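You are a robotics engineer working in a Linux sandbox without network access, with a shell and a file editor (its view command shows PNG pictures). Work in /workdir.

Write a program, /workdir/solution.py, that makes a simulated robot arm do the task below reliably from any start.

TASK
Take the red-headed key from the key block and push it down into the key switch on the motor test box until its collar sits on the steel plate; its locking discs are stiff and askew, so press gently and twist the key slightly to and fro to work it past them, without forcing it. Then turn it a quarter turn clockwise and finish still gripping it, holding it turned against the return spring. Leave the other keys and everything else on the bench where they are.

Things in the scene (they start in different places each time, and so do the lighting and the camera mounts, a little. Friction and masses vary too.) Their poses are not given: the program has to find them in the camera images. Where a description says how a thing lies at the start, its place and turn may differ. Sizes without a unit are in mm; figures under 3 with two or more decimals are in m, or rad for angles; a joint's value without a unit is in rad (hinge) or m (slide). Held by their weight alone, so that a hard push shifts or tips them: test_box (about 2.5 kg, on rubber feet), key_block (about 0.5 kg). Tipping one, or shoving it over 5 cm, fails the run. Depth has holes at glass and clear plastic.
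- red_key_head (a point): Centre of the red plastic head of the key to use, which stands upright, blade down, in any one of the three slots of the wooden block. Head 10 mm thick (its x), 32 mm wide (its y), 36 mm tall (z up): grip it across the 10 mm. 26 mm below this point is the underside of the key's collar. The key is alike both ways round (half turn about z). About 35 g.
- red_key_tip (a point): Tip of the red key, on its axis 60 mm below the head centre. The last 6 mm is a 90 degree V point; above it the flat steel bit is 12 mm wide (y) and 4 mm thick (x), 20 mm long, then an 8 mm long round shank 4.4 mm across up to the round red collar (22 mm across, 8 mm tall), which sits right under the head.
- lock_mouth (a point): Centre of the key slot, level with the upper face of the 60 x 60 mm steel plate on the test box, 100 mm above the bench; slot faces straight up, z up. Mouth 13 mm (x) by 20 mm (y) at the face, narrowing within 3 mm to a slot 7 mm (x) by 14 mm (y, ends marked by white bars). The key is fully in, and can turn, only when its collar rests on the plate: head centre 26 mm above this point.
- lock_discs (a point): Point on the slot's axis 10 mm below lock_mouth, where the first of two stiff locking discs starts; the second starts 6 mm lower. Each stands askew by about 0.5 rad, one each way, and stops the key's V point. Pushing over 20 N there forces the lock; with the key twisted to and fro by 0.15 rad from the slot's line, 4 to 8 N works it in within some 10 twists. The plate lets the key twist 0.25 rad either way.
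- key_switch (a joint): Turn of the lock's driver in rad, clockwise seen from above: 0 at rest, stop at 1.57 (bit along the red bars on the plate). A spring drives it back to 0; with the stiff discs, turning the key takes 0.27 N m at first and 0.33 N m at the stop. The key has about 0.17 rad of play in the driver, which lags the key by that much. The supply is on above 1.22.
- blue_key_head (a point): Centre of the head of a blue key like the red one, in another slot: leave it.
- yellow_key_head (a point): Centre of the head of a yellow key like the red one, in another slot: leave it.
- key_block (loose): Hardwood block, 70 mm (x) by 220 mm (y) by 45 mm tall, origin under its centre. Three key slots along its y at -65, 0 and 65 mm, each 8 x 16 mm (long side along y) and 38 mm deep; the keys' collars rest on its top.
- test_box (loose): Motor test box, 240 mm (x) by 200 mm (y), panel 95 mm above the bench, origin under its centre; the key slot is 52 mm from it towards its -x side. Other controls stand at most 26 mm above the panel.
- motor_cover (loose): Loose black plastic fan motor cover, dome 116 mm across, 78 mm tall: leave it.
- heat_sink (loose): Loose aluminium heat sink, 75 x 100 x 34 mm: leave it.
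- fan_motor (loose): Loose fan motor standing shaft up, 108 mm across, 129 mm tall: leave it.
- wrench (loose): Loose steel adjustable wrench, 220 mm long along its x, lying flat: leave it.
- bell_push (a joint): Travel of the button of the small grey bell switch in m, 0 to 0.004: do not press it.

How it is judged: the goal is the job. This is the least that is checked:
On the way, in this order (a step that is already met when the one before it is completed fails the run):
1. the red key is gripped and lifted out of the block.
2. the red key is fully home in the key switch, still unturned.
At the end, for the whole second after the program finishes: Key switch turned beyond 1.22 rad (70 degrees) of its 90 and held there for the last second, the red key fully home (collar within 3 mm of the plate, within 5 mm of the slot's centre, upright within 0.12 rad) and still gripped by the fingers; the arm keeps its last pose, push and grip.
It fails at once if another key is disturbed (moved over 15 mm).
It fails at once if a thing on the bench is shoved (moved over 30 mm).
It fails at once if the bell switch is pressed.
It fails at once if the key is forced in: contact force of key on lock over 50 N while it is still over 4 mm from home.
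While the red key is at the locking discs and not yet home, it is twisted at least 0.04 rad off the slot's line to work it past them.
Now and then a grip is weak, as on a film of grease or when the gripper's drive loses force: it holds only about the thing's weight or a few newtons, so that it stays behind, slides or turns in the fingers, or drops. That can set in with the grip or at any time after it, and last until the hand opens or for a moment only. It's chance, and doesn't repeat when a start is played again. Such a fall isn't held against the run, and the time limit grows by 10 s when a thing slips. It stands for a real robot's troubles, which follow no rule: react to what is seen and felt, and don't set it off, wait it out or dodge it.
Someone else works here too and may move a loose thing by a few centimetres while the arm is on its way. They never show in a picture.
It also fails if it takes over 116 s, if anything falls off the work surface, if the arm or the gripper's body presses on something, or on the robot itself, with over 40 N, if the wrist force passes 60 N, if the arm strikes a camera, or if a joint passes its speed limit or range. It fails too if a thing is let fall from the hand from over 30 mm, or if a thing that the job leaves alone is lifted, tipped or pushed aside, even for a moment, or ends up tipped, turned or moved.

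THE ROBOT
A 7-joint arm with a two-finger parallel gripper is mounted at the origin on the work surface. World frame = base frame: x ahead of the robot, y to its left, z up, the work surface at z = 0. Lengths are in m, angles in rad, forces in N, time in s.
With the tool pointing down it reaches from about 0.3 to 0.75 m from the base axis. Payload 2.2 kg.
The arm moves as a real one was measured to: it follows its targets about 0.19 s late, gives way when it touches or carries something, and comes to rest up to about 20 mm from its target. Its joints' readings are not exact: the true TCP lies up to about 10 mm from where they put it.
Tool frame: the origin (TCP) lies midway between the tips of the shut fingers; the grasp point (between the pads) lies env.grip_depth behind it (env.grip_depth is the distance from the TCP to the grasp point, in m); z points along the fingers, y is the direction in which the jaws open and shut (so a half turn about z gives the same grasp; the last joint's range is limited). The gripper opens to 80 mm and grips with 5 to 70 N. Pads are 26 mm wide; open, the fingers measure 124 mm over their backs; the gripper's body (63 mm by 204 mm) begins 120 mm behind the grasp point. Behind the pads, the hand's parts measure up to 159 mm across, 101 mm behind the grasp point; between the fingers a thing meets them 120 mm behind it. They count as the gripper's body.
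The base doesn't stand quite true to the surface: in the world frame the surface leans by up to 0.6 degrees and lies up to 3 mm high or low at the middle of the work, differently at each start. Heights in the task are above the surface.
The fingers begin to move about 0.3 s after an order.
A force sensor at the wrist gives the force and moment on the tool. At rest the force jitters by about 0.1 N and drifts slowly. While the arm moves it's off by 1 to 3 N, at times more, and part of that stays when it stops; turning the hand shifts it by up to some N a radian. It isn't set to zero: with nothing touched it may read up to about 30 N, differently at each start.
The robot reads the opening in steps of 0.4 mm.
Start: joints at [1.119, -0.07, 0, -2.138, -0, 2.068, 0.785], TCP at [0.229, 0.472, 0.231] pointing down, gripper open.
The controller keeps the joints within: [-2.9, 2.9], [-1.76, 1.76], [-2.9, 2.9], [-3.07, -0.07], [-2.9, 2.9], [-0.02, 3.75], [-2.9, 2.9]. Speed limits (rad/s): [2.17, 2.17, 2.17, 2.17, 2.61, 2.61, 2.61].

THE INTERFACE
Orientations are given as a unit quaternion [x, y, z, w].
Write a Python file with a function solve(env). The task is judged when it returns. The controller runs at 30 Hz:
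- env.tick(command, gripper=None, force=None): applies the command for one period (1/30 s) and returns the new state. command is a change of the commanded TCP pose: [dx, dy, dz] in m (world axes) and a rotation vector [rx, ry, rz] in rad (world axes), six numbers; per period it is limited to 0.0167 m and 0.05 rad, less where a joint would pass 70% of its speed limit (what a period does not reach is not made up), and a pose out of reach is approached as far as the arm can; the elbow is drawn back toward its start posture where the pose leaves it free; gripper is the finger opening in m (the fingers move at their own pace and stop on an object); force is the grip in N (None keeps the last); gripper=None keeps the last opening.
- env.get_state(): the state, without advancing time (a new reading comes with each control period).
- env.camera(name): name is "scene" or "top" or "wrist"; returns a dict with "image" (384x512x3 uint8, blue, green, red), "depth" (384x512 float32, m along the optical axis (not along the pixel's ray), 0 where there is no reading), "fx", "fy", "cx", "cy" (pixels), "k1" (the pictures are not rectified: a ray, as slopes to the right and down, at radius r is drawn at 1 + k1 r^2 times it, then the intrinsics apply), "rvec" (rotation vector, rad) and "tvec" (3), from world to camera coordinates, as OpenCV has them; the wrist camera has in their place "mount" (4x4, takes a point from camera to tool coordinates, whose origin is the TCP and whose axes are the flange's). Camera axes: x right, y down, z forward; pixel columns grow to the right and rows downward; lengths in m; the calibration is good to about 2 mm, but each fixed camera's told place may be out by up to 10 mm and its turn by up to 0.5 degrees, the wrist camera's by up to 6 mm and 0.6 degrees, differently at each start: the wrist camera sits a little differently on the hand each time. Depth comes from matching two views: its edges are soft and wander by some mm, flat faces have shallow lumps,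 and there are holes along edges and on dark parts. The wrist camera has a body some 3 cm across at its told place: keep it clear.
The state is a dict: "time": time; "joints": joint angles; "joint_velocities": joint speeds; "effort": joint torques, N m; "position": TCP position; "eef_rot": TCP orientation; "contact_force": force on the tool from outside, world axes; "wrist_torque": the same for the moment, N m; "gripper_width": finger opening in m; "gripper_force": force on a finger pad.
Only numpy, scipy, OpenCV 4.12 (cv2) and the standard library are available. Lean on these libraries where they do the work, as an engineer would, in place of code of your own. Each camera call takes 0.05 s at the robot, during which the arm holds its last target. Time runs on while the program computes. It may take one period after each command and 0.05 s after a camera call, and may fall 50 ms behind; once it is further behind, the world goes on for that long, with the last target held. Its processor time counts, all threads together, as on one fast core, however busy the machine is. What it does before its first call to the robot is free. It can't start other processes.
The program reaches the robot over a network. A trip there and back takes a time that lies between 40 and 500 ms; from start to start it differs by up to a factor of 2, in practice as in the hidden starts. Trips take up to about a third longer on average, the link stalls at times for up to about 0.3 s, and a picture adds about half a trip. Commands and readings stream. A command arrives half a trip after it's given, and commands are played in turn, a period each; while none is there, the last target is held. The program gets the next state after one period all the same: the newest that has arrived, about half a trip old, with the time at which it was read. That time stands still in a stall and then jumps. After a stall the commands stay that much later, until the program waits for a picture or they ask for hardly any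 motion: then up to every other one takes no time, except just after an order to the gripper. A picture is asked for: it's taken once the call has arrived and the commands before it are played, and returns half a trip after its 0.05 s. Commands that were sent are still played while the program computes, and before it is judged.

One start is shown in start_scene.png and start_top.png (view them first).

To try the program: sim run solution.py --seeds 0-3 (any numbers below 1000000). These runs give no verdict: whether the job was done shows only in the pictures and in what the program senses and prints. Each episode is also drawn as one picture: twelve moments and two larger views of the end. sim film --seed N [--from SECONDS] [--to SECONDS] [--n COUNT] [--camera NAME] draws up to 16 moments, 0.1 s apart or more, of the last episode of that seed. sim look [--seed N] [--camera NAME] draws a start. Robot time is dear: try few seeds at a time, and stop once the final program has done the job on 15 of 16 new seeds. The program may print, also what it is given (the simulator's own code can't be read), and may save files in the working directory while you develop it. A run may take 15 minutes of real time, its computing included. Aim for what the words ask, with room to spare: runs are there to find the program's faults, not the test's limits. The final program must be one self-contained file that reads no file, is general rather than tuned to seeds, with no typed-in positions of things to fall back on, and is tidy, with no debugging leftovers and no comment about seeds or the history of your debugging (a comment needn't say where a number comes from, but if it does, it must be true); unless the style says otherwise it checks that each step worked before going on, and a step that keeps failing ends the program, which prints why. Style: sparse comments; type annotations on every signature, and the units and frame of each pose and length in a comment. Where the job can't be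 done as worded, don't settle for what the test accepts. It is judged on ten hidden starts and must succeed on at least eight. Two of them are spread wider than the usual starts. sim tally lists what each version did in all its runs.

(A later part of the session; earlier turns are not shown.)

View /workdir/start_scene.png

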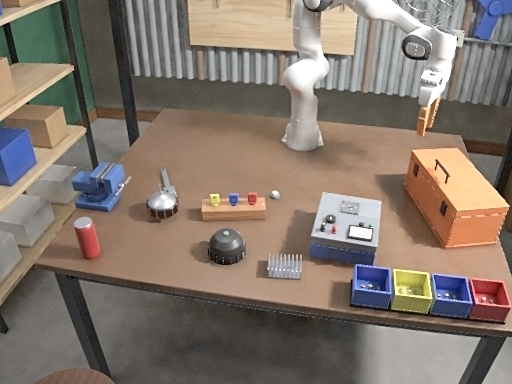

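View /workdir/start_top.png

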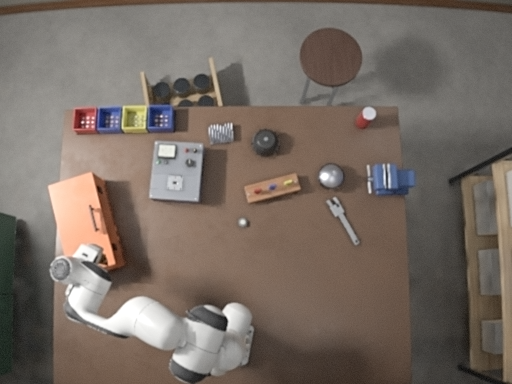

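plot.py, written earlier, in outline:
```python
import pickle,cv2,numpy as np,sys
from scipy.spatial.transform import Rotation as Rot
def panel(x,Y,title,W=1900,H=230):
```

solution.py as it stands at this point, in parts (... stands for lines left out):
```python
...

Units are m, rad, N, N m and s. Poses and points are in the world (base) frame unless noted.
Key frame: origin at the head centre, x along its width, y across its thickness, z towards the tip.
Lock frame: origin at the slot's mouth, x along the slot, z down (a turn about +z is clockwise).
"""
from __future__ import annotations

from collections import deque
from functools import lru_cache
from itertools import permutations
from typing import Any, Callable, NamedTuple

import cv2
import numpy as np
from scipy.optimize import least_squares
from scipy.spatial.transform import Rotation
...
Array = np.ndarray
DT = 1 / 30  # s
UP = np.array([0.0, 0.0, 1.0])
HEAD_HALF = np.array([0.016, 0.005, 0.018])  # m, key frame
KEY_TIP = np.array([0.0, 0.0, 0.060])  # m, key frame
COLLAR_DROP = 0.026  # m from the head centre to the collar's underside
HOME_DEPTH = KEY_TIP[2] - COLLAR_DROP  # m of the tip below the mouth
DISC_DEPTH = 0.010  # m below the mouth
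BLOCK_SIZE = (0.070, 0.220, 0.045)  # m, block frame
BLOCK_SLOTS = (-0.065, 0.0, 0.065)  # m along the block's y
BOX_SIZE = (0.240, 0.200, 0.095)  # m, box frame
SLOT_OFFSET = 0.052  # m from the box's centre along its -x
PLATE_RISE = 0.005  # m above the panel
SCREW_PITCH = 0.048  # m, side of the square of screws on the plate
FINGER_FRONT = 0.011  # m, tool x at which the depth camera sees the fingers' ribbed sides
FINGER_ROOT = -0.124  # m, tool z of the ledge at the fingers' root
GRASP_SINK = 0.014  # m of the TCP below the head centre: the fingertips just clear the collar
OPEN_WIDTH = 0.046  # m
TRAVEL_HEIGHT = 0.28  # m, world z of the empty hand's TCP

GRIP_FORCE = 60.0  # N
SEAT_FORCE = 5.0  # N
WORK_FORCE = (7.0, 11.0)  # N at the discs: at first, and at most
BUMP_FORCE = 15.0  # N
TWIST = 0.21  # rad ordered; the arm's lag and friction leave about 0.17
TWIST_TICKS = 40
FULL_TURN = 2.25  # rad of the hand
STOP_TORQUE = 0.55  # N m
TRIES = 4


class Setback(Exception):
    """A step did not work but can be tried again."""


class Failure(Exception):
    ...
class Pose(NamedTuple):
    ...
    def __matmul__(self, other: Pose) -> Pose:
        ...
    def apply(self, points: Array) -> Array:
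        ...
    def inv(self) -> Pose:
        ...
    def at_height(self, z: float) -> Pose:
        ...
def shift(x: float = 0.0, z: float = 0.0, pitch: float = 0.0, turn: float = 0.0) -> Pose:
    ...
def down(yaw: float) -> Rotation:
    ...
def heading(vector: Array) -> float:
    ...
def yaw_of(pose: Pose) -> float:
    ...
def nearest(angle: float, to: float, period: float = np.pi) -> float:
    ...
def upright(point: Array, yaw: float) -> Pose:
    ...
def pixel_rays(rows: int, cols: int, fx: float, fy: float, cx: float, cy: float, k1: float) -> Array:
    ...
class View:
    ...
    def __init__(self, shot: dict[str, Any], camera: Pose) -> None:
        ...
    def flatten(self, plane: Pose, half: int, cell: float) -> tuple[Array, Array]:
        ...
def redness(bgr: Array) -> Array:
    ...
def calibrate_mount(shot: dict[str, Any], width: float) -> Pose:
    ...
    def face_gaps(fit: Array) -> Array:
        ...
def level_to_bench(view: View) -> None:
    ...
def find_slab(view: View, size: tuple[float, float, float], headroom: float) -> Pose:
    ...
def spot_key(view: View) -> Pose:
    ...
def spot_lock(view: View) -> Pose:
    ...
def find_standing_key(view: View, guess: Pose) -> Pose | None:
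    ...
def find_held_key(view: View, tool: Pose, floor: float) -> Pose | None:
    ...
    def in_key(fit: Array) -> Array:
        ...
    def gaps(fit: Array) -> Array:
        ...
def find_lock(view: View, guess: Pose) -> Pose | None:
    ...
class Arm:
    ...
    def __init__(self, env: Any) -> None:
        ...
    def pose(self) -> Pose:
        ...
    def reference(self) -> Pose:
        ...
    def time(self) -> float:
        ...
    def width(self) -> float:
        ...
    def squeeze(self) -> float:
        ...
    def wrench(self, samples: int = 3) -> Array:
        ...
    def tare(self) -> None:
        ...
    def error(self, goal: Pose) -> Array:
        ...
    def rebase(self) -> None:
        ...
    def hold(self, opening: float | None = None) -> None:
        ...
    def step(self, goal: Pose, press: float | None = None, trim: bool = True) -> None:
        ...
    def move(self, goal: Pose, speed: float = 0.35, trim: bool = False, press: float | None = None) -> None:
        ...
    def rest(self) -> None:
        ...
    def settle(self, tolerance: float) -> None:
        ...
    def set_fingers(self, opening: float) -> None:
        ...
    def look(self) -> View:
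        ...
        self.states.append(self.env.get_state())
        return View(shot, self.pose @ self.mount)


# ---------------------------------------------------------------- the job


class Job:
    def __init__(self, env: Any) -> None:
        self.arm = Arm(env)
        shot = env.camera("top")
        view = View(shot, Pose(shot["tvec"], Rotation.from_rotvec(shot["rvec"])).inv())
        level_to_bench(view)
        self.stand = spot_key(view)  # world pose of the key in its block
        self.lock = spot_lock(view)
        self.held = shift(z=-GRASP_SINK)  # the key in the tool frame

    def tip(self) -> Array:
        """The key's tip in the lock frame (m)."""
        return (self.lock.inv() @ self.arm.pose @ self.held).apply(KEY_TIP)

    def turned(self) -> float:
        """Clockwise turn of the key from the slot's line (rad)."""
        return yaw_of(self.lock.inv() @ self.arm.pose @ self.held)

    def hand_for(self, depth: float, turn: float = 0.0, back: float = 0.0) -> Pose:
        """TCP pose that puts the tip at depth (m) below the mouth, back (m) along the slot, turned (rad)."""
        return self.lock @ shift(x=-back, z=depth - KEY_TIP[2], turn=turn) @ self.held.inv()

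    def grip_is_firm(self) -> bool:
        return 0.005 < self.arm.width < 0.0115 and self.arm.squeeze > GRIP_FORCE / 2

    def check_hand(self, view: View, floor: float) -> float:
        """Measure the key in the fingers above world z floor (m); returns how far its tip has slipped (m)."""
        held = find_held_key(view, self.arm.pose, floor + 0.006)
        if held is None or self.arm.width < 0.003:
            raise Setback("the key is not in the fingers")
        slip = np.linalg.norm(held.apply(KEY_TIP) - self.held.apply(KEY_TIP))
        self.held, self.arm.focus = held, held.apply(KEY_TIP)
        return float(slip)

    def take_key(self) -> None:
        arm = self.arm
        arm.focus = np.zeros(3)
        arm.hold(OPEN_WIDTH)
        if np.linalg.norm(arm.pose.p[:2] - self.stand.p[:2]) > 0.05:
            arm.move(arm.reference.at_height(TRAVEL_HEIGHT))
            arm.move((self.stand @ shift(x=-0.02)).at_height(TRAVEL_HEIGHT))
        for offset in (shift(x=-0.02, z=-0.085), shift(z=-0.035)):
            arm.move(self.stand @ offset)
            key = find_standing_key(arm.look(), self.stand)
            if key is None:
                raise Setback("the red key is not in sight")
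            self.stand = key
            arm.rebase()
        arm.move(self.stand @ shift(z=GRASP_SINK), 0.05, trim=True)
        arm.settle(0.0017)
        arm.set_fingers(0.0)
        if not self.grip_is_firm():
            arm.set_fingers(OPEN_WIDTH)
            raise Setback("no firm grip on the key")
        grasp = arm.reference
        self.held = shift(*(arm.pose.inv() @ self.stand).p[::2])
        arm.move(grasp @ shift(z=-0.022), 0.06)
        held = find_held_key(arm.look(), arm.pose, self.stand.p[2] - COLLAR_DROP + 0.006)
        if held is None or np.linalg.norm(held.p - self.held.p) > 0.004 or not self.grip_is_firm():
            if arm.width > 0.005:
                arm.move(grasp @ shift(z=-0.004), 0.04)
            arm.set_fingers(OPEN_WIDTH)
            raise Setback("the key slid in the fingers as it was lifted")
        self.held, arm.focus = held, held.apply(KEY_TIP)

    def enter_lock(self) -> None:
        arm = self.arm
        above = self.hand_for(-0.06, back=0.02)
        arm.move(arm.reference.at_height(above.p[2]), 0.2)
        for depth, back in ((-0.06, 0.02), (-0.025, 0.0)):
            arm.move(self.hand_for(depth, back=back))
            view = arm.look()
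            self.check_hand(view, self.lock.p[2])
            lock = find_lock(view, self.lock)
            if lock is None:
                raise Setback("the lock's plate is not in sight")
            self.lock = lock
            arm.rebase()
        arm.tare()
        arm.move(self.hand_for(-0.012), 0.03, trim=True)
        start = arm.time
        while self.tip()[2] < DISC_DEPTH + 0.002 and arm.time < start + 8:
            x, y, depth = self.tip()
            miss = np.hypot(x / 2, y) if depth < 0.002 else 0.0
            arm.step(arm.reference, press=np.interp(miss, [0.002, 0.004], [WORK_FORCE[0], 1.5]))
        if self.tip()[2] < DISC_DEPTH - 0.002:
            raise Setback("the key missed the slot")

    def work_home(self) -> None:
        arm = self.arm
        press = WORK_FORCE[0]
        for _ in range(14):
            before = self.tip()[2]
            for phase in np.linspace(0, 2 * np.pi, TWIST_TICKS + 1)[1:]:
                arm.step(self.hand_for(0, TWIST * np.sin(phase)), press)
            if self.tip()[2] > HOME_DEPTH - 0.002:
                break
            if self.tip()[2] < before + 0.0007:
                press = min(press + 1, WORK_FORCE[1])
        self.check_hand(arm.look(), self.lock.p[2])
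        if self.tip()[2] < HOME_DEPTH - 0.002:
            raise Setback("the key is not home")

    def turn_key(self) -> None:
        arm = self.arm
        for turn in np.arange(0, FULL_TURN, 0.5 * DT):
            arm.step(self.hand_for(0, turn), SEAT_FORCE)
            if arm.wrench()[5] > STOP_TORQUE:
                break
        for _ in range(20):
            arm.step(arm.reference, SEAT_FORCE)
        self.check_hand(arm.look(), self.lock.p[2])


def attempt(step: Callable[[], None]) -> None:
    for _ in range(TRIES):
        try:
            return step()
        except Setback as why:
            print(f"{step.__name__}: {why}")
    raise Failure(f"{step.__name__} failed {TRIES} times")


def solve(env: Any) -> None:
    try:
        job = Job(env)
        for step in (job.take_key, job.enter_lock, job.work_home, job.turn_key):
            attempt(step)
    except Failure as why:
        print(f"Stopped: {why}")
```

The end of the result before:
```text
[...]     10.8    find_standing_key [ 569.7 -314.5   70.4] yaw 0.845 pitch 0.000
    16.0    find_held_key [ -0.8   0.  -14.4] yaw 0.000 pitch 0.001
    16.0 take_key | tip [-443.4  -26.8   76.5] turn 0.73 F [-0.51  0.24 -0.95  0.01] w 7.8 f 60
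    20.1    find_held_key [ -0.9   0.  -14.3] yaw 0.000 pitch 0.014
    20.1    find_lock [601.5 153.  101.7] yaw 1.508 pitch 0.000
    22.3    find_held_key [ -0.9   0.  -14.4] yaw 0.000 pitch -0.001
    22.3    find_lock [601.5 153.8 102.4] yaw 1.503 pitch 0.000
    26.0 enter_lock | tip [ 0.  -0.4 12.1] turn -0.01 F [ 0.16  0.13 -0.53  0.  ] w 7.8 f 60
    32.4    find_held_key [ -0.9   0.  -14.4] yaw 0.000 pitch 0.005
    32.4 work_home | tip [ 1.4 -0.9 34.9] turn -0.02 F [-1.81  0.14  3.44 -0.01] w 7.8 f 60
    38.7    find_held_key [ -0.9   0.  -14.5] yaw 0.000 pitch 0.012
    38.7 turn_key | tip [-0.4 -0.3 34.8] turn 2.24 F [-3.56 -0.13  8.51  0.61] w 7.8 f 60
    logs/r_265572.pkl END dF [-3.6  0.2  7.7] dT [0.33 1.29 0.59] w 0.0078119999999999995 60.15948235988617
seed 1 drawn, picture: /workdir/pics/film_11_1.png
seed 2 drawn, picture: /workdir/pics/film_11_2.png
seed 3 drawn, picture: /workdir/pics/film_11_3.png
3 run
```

```bash
cd /workdir; cat > tq.py <<'E'
from plot import *
P=[]
for f in sys.argv[1:]:
    l,p,m=pickle.load(open('logs/r_%s.pkl'%f,'rb'));G=lambda k:np.array([s[k] for s in l]);t=G('time')
    t0=[x[0] for x in m if x[1][0]=='work_home'][-1];k=t>t0
    M=Rot.from_quat(G('eef_rot')).as_matrix();yaw=np.unwrap(np.arctan2(M[:,1,0],M[:,0,0]))[k]
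    P.append(panel(yaw[0]-yaw,np.c_[G('wrist_torque')[k,2]-G('wrist_torque')[k,2][0],(G('contact_force')[k]-G('contact_force')[0])/40],f,H=1400//len(sys.argv[1:])))
cv2.imwrite('v.png',np.vstack(P))
E
python3 tq.py 882690 734318 265572; python3 plot.py 882690 10 46 v2.png
```

View /workdir/v.png

View /workdir/v2.png

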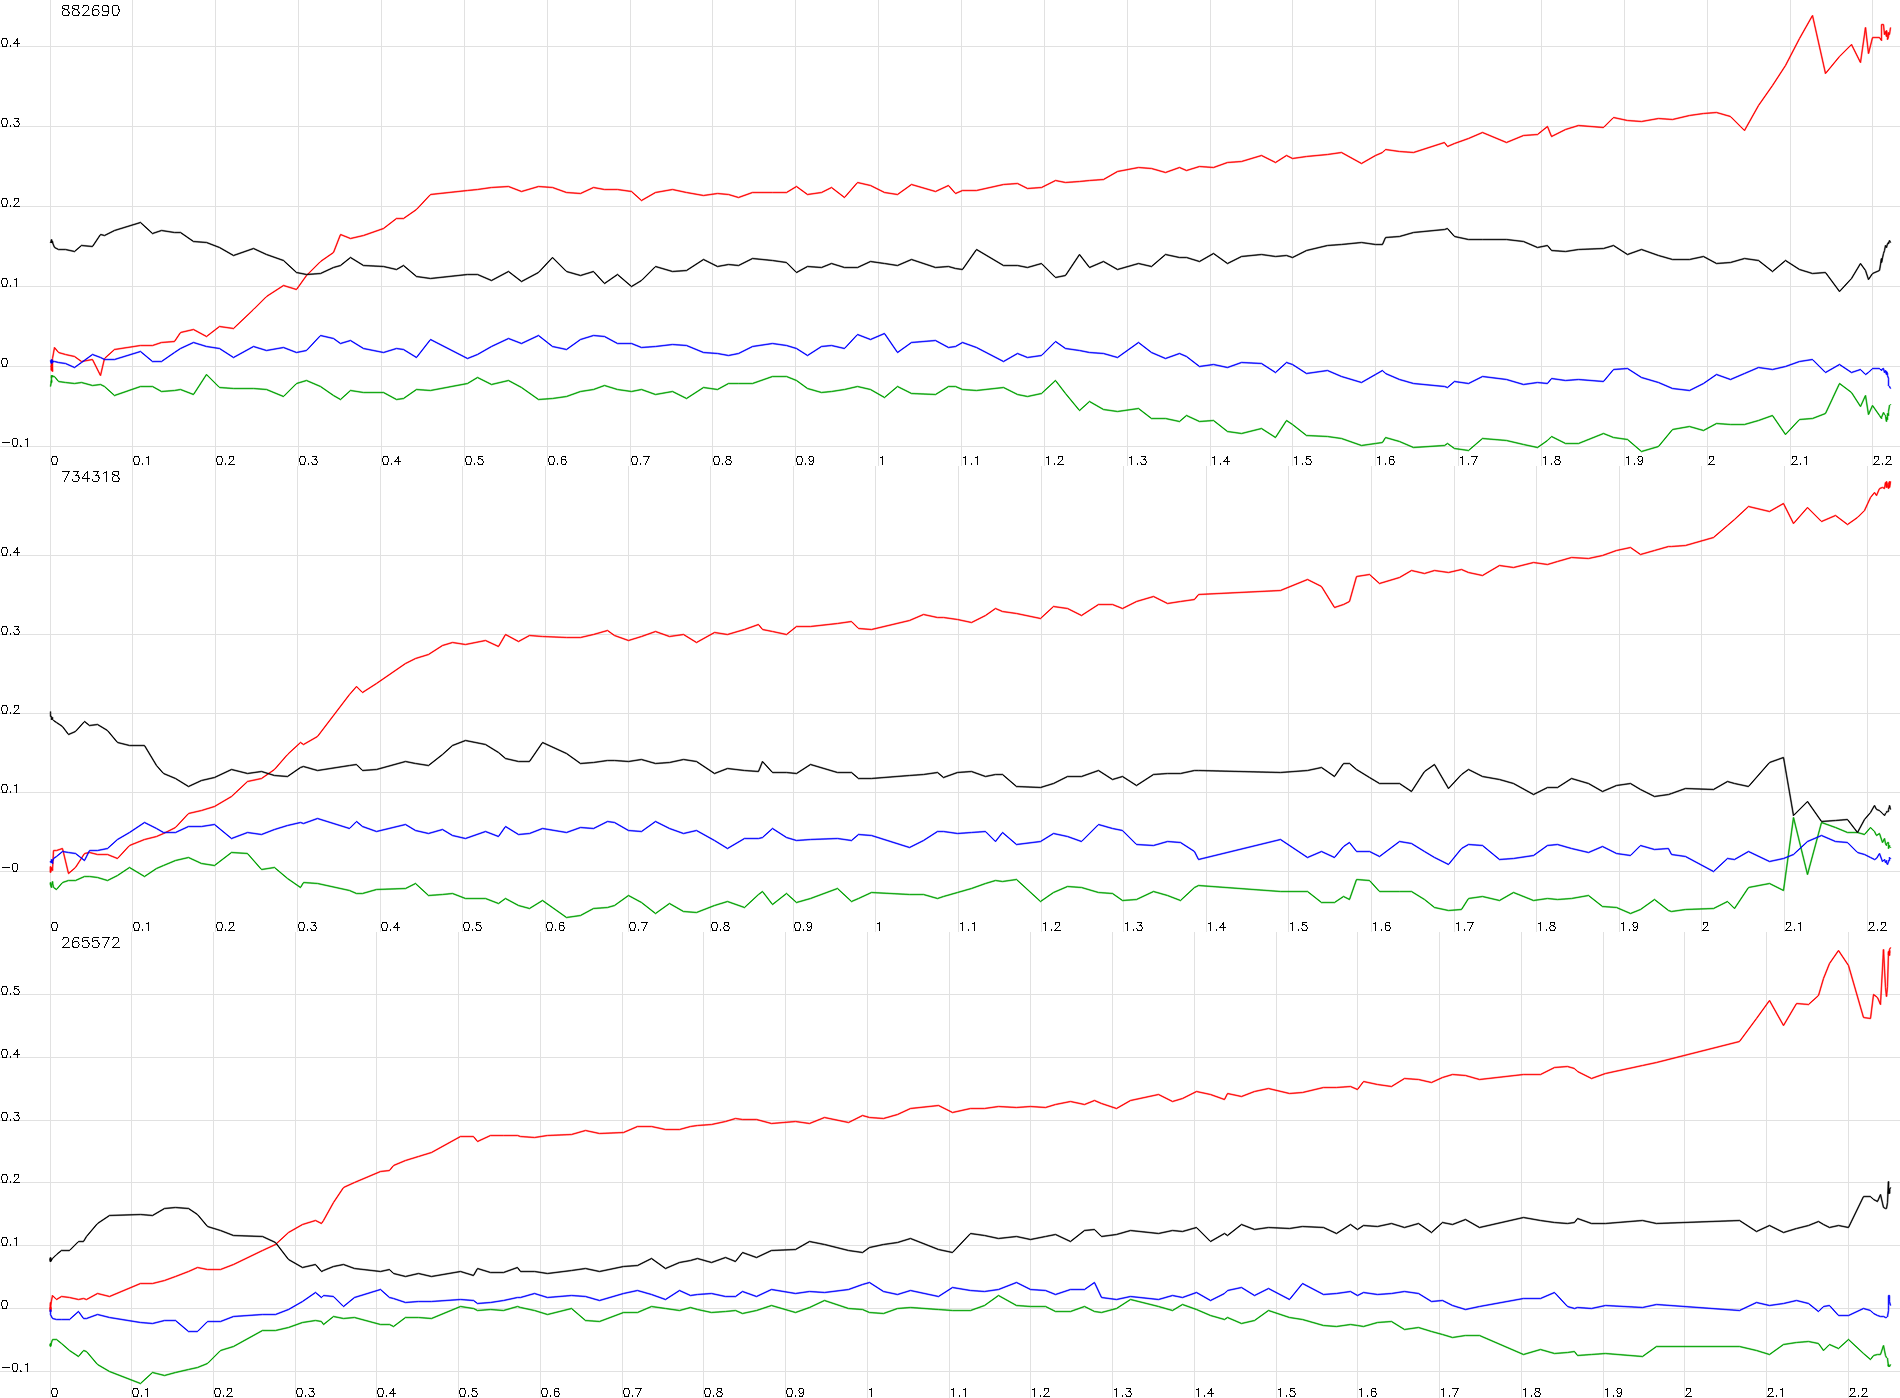

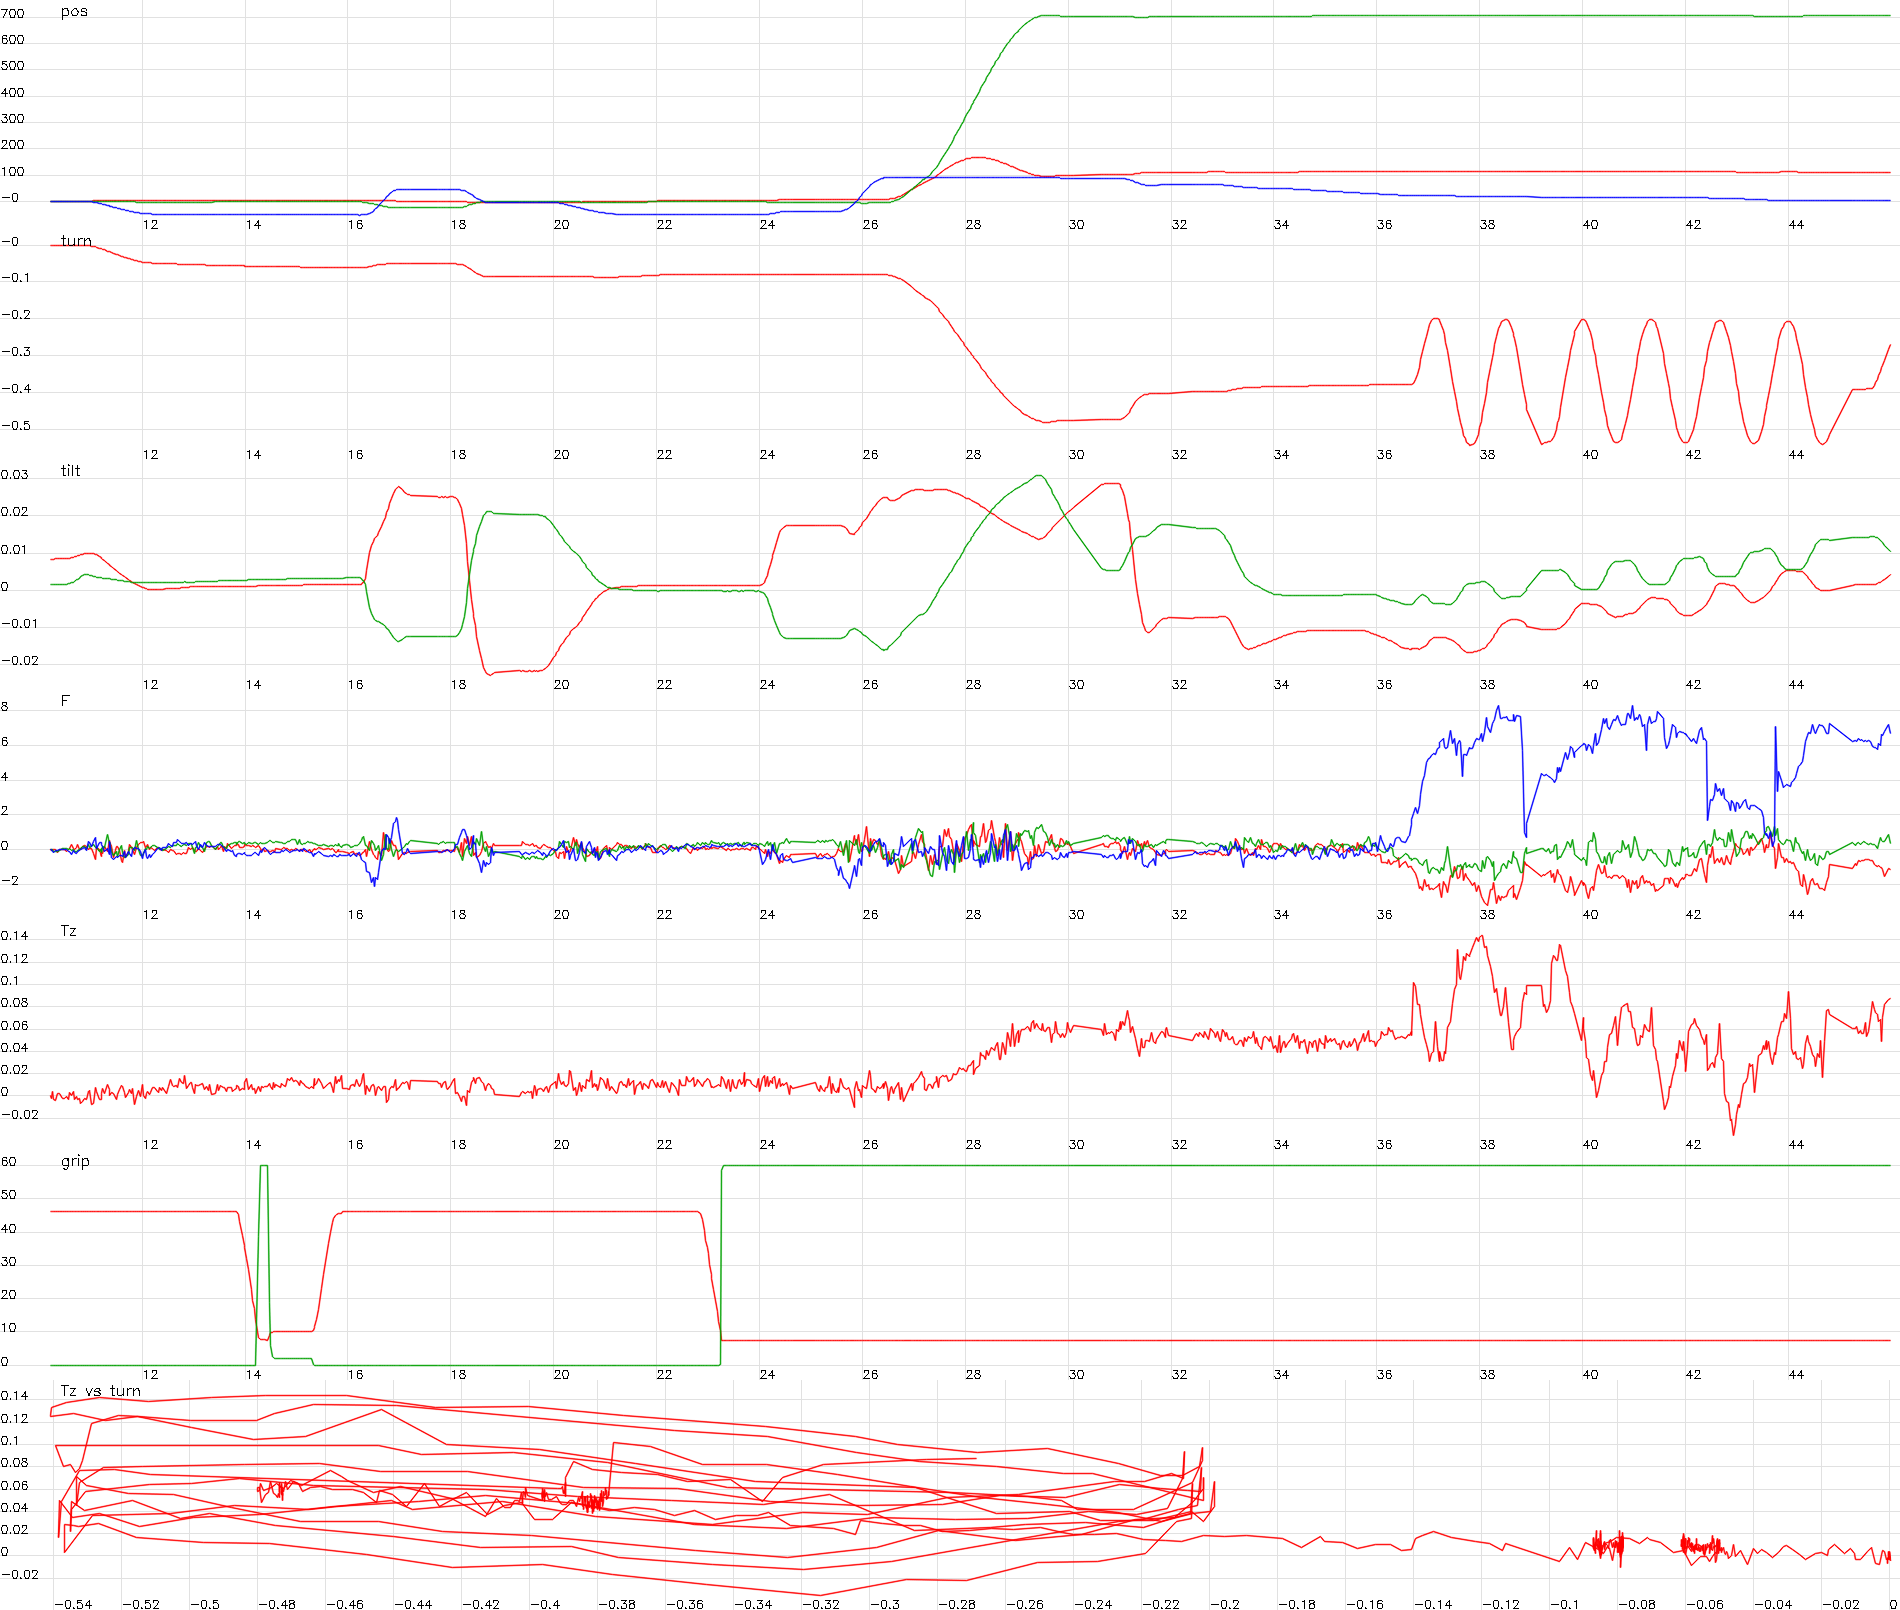

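```bash
cd /workdir; python3 - <<'E'
s=open('solution.py').read()
s=s.replace("from collections import deque","from collections import Counter, deque")
s=s.replace("""FULL_TURN = 2.25  # rad of the hand
STOP_TORQUE = 0.55  # N m
""","""FULL_TURN = 2.0  # rad of the hand: the driver's quarter turn, its play and its give under load
SPRING_TORQUE = 0.15  # N m, the least that shows the spring is being held
STOP_TORQUE = 0.6  # N m
""")
s=s[:s.index("class Job:")]+'''class Job:
    """The steps of the task; each one is chosen from where the key is now and how it is held."""

    def __init__(self, env: Any) -> None:
        self.arm = Arm(env)
        shot = env.camera("top")
        view = View(shot, Pose(shot["tvec"], Rotation.from_rotvec(shot["rvec"])).inv())
        level_to_bench(view)
        self.stand = spot_key(view)  # world pose of the key in its block
        self.lock = spot_lock(view)  # world pose
        self.held = shift(z=-GRASP_SINK)  # the key's pose in the tool frame
        self.taken = False
        self.done = False

    def run(self) -> None:
        tries: Counter[str] = Counter()
        while not self.done:
            step = self.next_step()
            tries[step.__name__] += 1
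            if tries[step.__name__] > TRIES:
                raise Failure(f"{step.__name__} did not get the job on in {TRIES} tries")
            try:
                step()
            except Setback as why:
                print(f"{step.__name__}: {why}")

    def next_step(self) -> Callable[[], None]:
        if not self.taken:
            return self.take_key
        if not self.in_slot():
            return self.enter_lock if self.holding() else self.fetch_key
        askew = np.linalg.norm(self.held.p + GRASP_SINK * UP) > 0.005 or self.held.r.magnitude() > 0.08
        if not self.grip_is_firm() or (self.at_home() and askew):
            return self.regrip
        return self.turn_key if self.at_home() else self.work_home

    def tip(self) -> Array:
        """The key's tip in the lock frame (m)."""
        return (self.lock.inv() @ self.arm.pose @ self.held).apply(KEY_TIP)

    def turned(self) -> float:
        """Clockwise turn of the key from the slot's line (rad)."""
        return yaw_of(self.lock.inv() @ self.arm.pose @ self.held)

    def in_slot(self) -> bool:
        x, y, depth = self.tip()
        return np.hypot(x, y) < 0.012 and depth > DISC_DEPTH - 0.002

    def at_home(self) -> bool:
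        return self.tip()[2] > HOME_DEPTH - 0.0015

    def holding(self) -> bool:
        return 0.005 < self.arm.width < 0.038

    def grip_is_firm(self) -> bool:
        return 0.005 < self.arm.width < 0.0115 and self.arm.squeeze > GRIP_FORCE / 2

    def hand_for(self, depth: float, turn: float = 0.0, back: float = 0.0) -> Pose:
        """TCP pose that puts the tip at depth (m) below the mouth, back (m) along the slot, turned (rad)."""
        return self.lock @ shift(x=-back, z=depth - KEY_TIP[2], turn=turn) @ self.held.inv()

    def measure_grip(self, view: View, floor: float) -> None:
        """Update the key's pose in the fingers, ignoring what is at world z floor (m) or lower."""
        held = find_held_key(view, self.arm.pose, floor + 0.006)
        if held is None or not self.holding():
            raise Setback("the key is not seen in the fingers")
        self.held, self.arm.focus = held, held.apply(KEY_TIP)

    def press(self, force: float, turn: float) -> None:
        """One period of pressing (N) along the lock's axis with the key turned (rad)."""
        self.arm.step(self.hand_for(self.tip()[2], turn), force)
        if not self.grip_is_firm():
            raise Setback("the grip has gone weak")

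    def take_key(self) -> None:
        arm = self.arm
        arm.focus = np.zeros(3)
        arm.hold(OPEN_WIDTH)
        if np.linalg.norm(arm.pose.p[:2] - self.stand.p[:2]) > 0.05:
            arm.move(arm.reference.at_height(TRAVEL_HEIGHT))
            arm.move((self.stand @ shift(x=-0.02)).at_height(TRAVEL_HEIGHT))
        for offset in [shift(x=-0.02, z=-0.085)] + 3 * [shift(z=-0.035)]:
            arm.move(self.stand @ offset)
            key = find_standing_key(arm.look(), self.stand)
            if key is None:
                self.stand = self.search(self.stand.p, lambda view: find_standing_key(view, self.stand))
                raise Setback("the red key was not where it was expected")
            self.stand = key
            arm.rebase()
            if np.linalg.norm(arm.error(key @ shift(z=-0.035))[:3]) < 0.012:
                break
        grasp = self.stand @ shift(z=GRASP_SINK)
        arm.move(grasp, 0.05, trim=True)
        arm.settle()
        arm.set_fingers(0.0)
        # The grip is checked with the blade still in the block, where a loose key can be let go.
        if self.grip_is_firm():
            expected = (arm.pose.inv() @ self.stand).p
            arm.move(grasp @ shift(z=-0.022), 0.06)
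            held = find_held_key(arm.look(), arm.pose, self.stand.p[2] - COLLAR_DROP + 0.006)
            if held is not None and np.linalg.norm((held.p - expected)[::2]) < 0.005 and self.grip_is_firm():
                self.held, self.taken = held, True
                return
            if self.holding():
                arm.move(grasp @ shift(z=-0.004), 0.04)
        arm.set_fingers(OPEN_WIDTH)
        raise Setback("the grip did not hold the key")

    def enter_lock(self) -> None:
        arm = self.arm
        arm.rebase()
        arm.move(arm.reference.at_height(self.hand_for(-0.06).p[2]), 0.2)
        for depth, back in [(-0.06, 0.02)] + 3 * [(-0.025, 0.0)]:
            arm.move(self.hand_for(depth, back=back))
            view = arm.look()
            self.measure_grip(view, self.lock.p[2])
            lock = find_lock(view, self.lock)
            if lock is None:
                self.lock = self.search(self.lock.p, lambda view: find_lock(view, self.lock))
                raise Setback("the lock was not where it was expected")
            self.lock = lock
            arm.rebase()
            if np.linalg.norm(self.tip() + 0.025 * UP) < 0.012:
                break
        arm.tare()
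        arm.move(self.hand_for(-0.012), 0.03, trim=True)
        start = arm.time
        while not (self.in_slot() and (arm.wrench()[2] > 2 or self.at_home())):
            if arm.time > start + 9 or not self.holding():
                raise Setback("the key did not reach the discs")
            x, y, depth = self.tip()
            miss = np.hypot(x / 2, y) if depth < 0.002 else 0.0
            arm.step(self.hand_for(depth), press=np.interp(miss, [0.002, 0.004], [WORK_FORCE[0], 1.5]))

    def work_home(self) -> None:
        force = WORK_FORCE[0]
        self.arm.move(self.hand_for(self.tip()[2]), 0.03, press=SEAT_FORCE)
        for _ in range(12):
            before = self.tip()[2]
            for phase in np.linspace(0, 2 * np.pi, TWIST_TICKS + 1)[1:]:
                self.press(force, TWIST * np.sin(phase))
            if self.at_home():
                break
            if self.tip()[2] < before + 0.0007:
                force = min(force + 1, WORK_FORCE[1])
        self.measure_grip(self.arm.look(), self.lock.p[2])
        if not self.at_home():
            raise Setback(f"the collar is still {1000 * (HOME_DEPTH - self.tip()[2]):.0f} mm above the plate")

    def turn_key(self) -> None:
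        arm = self.arm
        turn = self.turned()
        arm.move(self.hand_for(self.tip()[2], turn), 0.03, press=SEAT_FORCE)
        while turn < FULL_TURN and arm.wrench()[5] < STOP_TORQUE:
            turn = min(turn + 0.5 * DT, FULL_TURN)
            self.press(SEAT_FORCE, turn)
        for _ in range(15):
            self.press(SEAT_FORCE, turn)
        self.measure_grip(arm.look(), self.lock.p[2])
        arm.hold()
        torque = arm.wrench()[5]
        if not (self.grip_is_firm() and self.at_home() and self.turned() > FULL_TURN - 0.2 and torque > SPRING_TORQUE):
            raise Setback(f"the switch is not held on: turned {self.turned():.2f} rad with {torque:.2f} N m")
        print(f"The key is home and held turned {self.turned():.2f} rad against {torque:.2f} N m.")
        self.done = True

    def regrip(self) -> None:
        """Leave the key standing in the lock and take a fresh, square hold of it."""
        arm = self.arm
        start = arm.time
        while arm.wrench()[2] > 2 and arm.time < start + 2:
            arm.step(arm.reference, press=0.0)
        guess = self.lock @ shift(z=self.tip()[2] - KEY_TIP[2], turn=FULL_TURN / 2)
        arm.set_fingers(OPEN_WIDTH)
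        key = find_standing_key(arm.look(), guess)
        if key is None:
            raise Failure("the key is not standing in the lock")
        arm.rebase()
        arm.focus = np.zeros(3)
        arm.move(Pose(self.lock.p, key.r).at_height(key.p[2] - GRASP_SINK), 0.05, trim=True)
        arm.settle()
        arm.tare()
        arm.set_fingers(0.0)
        self.measure_grip(arm.look(), self.lock.p[2])

    def search(self, around: Array, find: Callable[[View], Pose | None]) -> Pose:
        """Look from high up on several sides of a world point (m) until find returns a pose."""
        arm = self.arm
        arm.move(arm.reference.at_height(TRAVEL_HEIGHT))
        for back in (0.08, 0.2, -0.05):
            arm.move(upright(around, np.pi / 2).at_height(TRAVEL_HEIGHT) @ shift(x=-back))
            found = find(arm.look())
            if found is not None:
                return found
        raise Failure("a search with the wrist camera found nothing")

    def fetch_key(self) -> None:
        self.search(self.arm.pose.p, lambda view: None)


def solve(env: Any) -> None:
    try:
        Job(env).run()
    except Failure as why:
        print(f"Stopped: {why}")
'''
open('solution.py','w').write(s)
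w=open('wrap.txt').read()
w=w.replace("st=s.e.tick(c, gripper, force);","st=s.e.tick(c, gripper, force);").replace("def _fault(s, g, f): return g, f","""_J=[]; _FAULTS=[]; _F={'on':None}
_ji=Job.__init__
def _init(s,e): _ji(s,e); _J.append(s)
Job.__init__=_init
def _fault(s, g, f):
    if _J and _FAULTS and _J[0].taken and _J[0].grip_is_firm() and g is None and _FAULTS[0][0](_J[0]) and _J[0].arm.time>(_F['on'] or 0)+3:
        k=_FAULTS.pop(0)[1]; print('INJECT',k); _F['on']=_J[0].arm.time
        if k=='weak': return 0.0,5.0
        _F['n']=k; return 0.014,5.0
    if _F.get('n'):
        _F['n']-=1
        if not _F['n']: return 0.0,60.0
    return g, f""")
open('wrap.txt','w').write(w)
E
(cat solution.py wrap.txt; echo "_FAULTS+=[(lambda j:j.in_slot(),'weak'),(lambda j:j.at_home() and j.in_slot() and j.turned()>.7,'weak')]") > dev.py; sim run dev.py --seeds 4-5
```

```text
seed 4: ran (10.66 s, 0.73 s of it while the program computed)
  peaks (forces smoothed over 0.04 s; joint_speed as a share of its limit): {'wrist_N': 1.52, 'joint_speed': 0.39}
  printed:
    0.9    spot_key [570. 163.  71.] yaw 1.571 pitch 0.000
    1.3    spot_lock [ 464.4 -263.2  100. ] yaw 1.440 pitch 0.000
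    5.9    find_standing_key [581.3 165.5  75.3] yaw 1.615 pitch 0.000
    7.6    find_standing_key [580.4 166.4  75.3] yaw 1.589 pitch 0.000
    9.1 take_key | tip [441.4  60.6  71.5] turn -0.17 F [ 0.65 -0.2   0.58  0.03] w 46.1 f 0
    Traceback (most recent call last):
      File "/workdir/dev.py", line 683, in solve
        try: _solve(e)
             ~~~~~~^^^
      File "/workdir/dev.py", line 650, in solve
        Job(env).run()
        ~~~~~~~~~~~~^^
      File "/workdir/dev.py", line 470, in run
        step()
        ~~~~^^
      File "/workdir/dev.py", line 701, in g
        try: return f(s,*a,**k)
                    ~^^^^^^^^^^
      File "/workdir/dev.py", line 541, in take_key
        arm.settle()
        ~~~~~~~~~~^^
    TypeError: Arm.settle() missing 1 required positional argument: 'tolerance'
    
    logs/r_017585.pkl END dF [ 0.7 -0.3  0.8] dT [-0.08 -0.    0.03] w 0.046127999999999995 0.0
seed 5: ran (11.22 s, 0.74 s of it while the program computed)
  peaks (forces smoothed over 0.04 s; joint_speed as a share of its limit): {'wrist_N': 1.44, 'joint_speed': 0.51}
  printed:
    1.2    spot_key [473.1 -95.1  71. ] yaw 2.291 pitch 0.000
    1.5    spot_lock [524. 144. 100.] yaw 1.571 pitch 0.000
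    6.7    find_standing_key [472.6 -98.4  72.2] yaw 2.288 pitch 0.000
    8.1    find_standing_key [472.5 -97.   72. ] yaw 2.323 pitch 0.000
    9.6 take_key | tip [-240.6  -51.5   73.7] turn -0.74 F [-0.05 -0.74 -0.25 -0.31] w 46.1 f 0
    Traceback (most recent call last):
      File "/workdir/dev.py", line 683, in solve
        try: _solve(e)
             ~~~~~~^^^
      File "/workdir/dev.py", line 650, in solve
        Job(env).run()
        ~~~~~~~~~~~~^^
      File "/workdir/dev.py", line 470, in run
        step()
        ~~~~^^
      File "/workdir/dev.py", line 701, in g
        try: return f(s,*a,**k)
                    ~^^^^^^^^^^
      File "/workdir/dev.py", line 541, in take_key
        arm.settle()
        ~~~~~~~~~~^^
    TypeError: Arm.settle() missing 1 required positional argument: 'tolerance'
    
    logs/r_706124.pkl END dF [-0.  -0.5 -0.1] dT [-0.05  0.03 -0.31] w 0.046127999999999995 0.0
seed 4 drawn, picture: /workdir/pics/film_13_4.png
seed 5 drawn, picture: /workdir/pics/film_13_5.png
2 run
```

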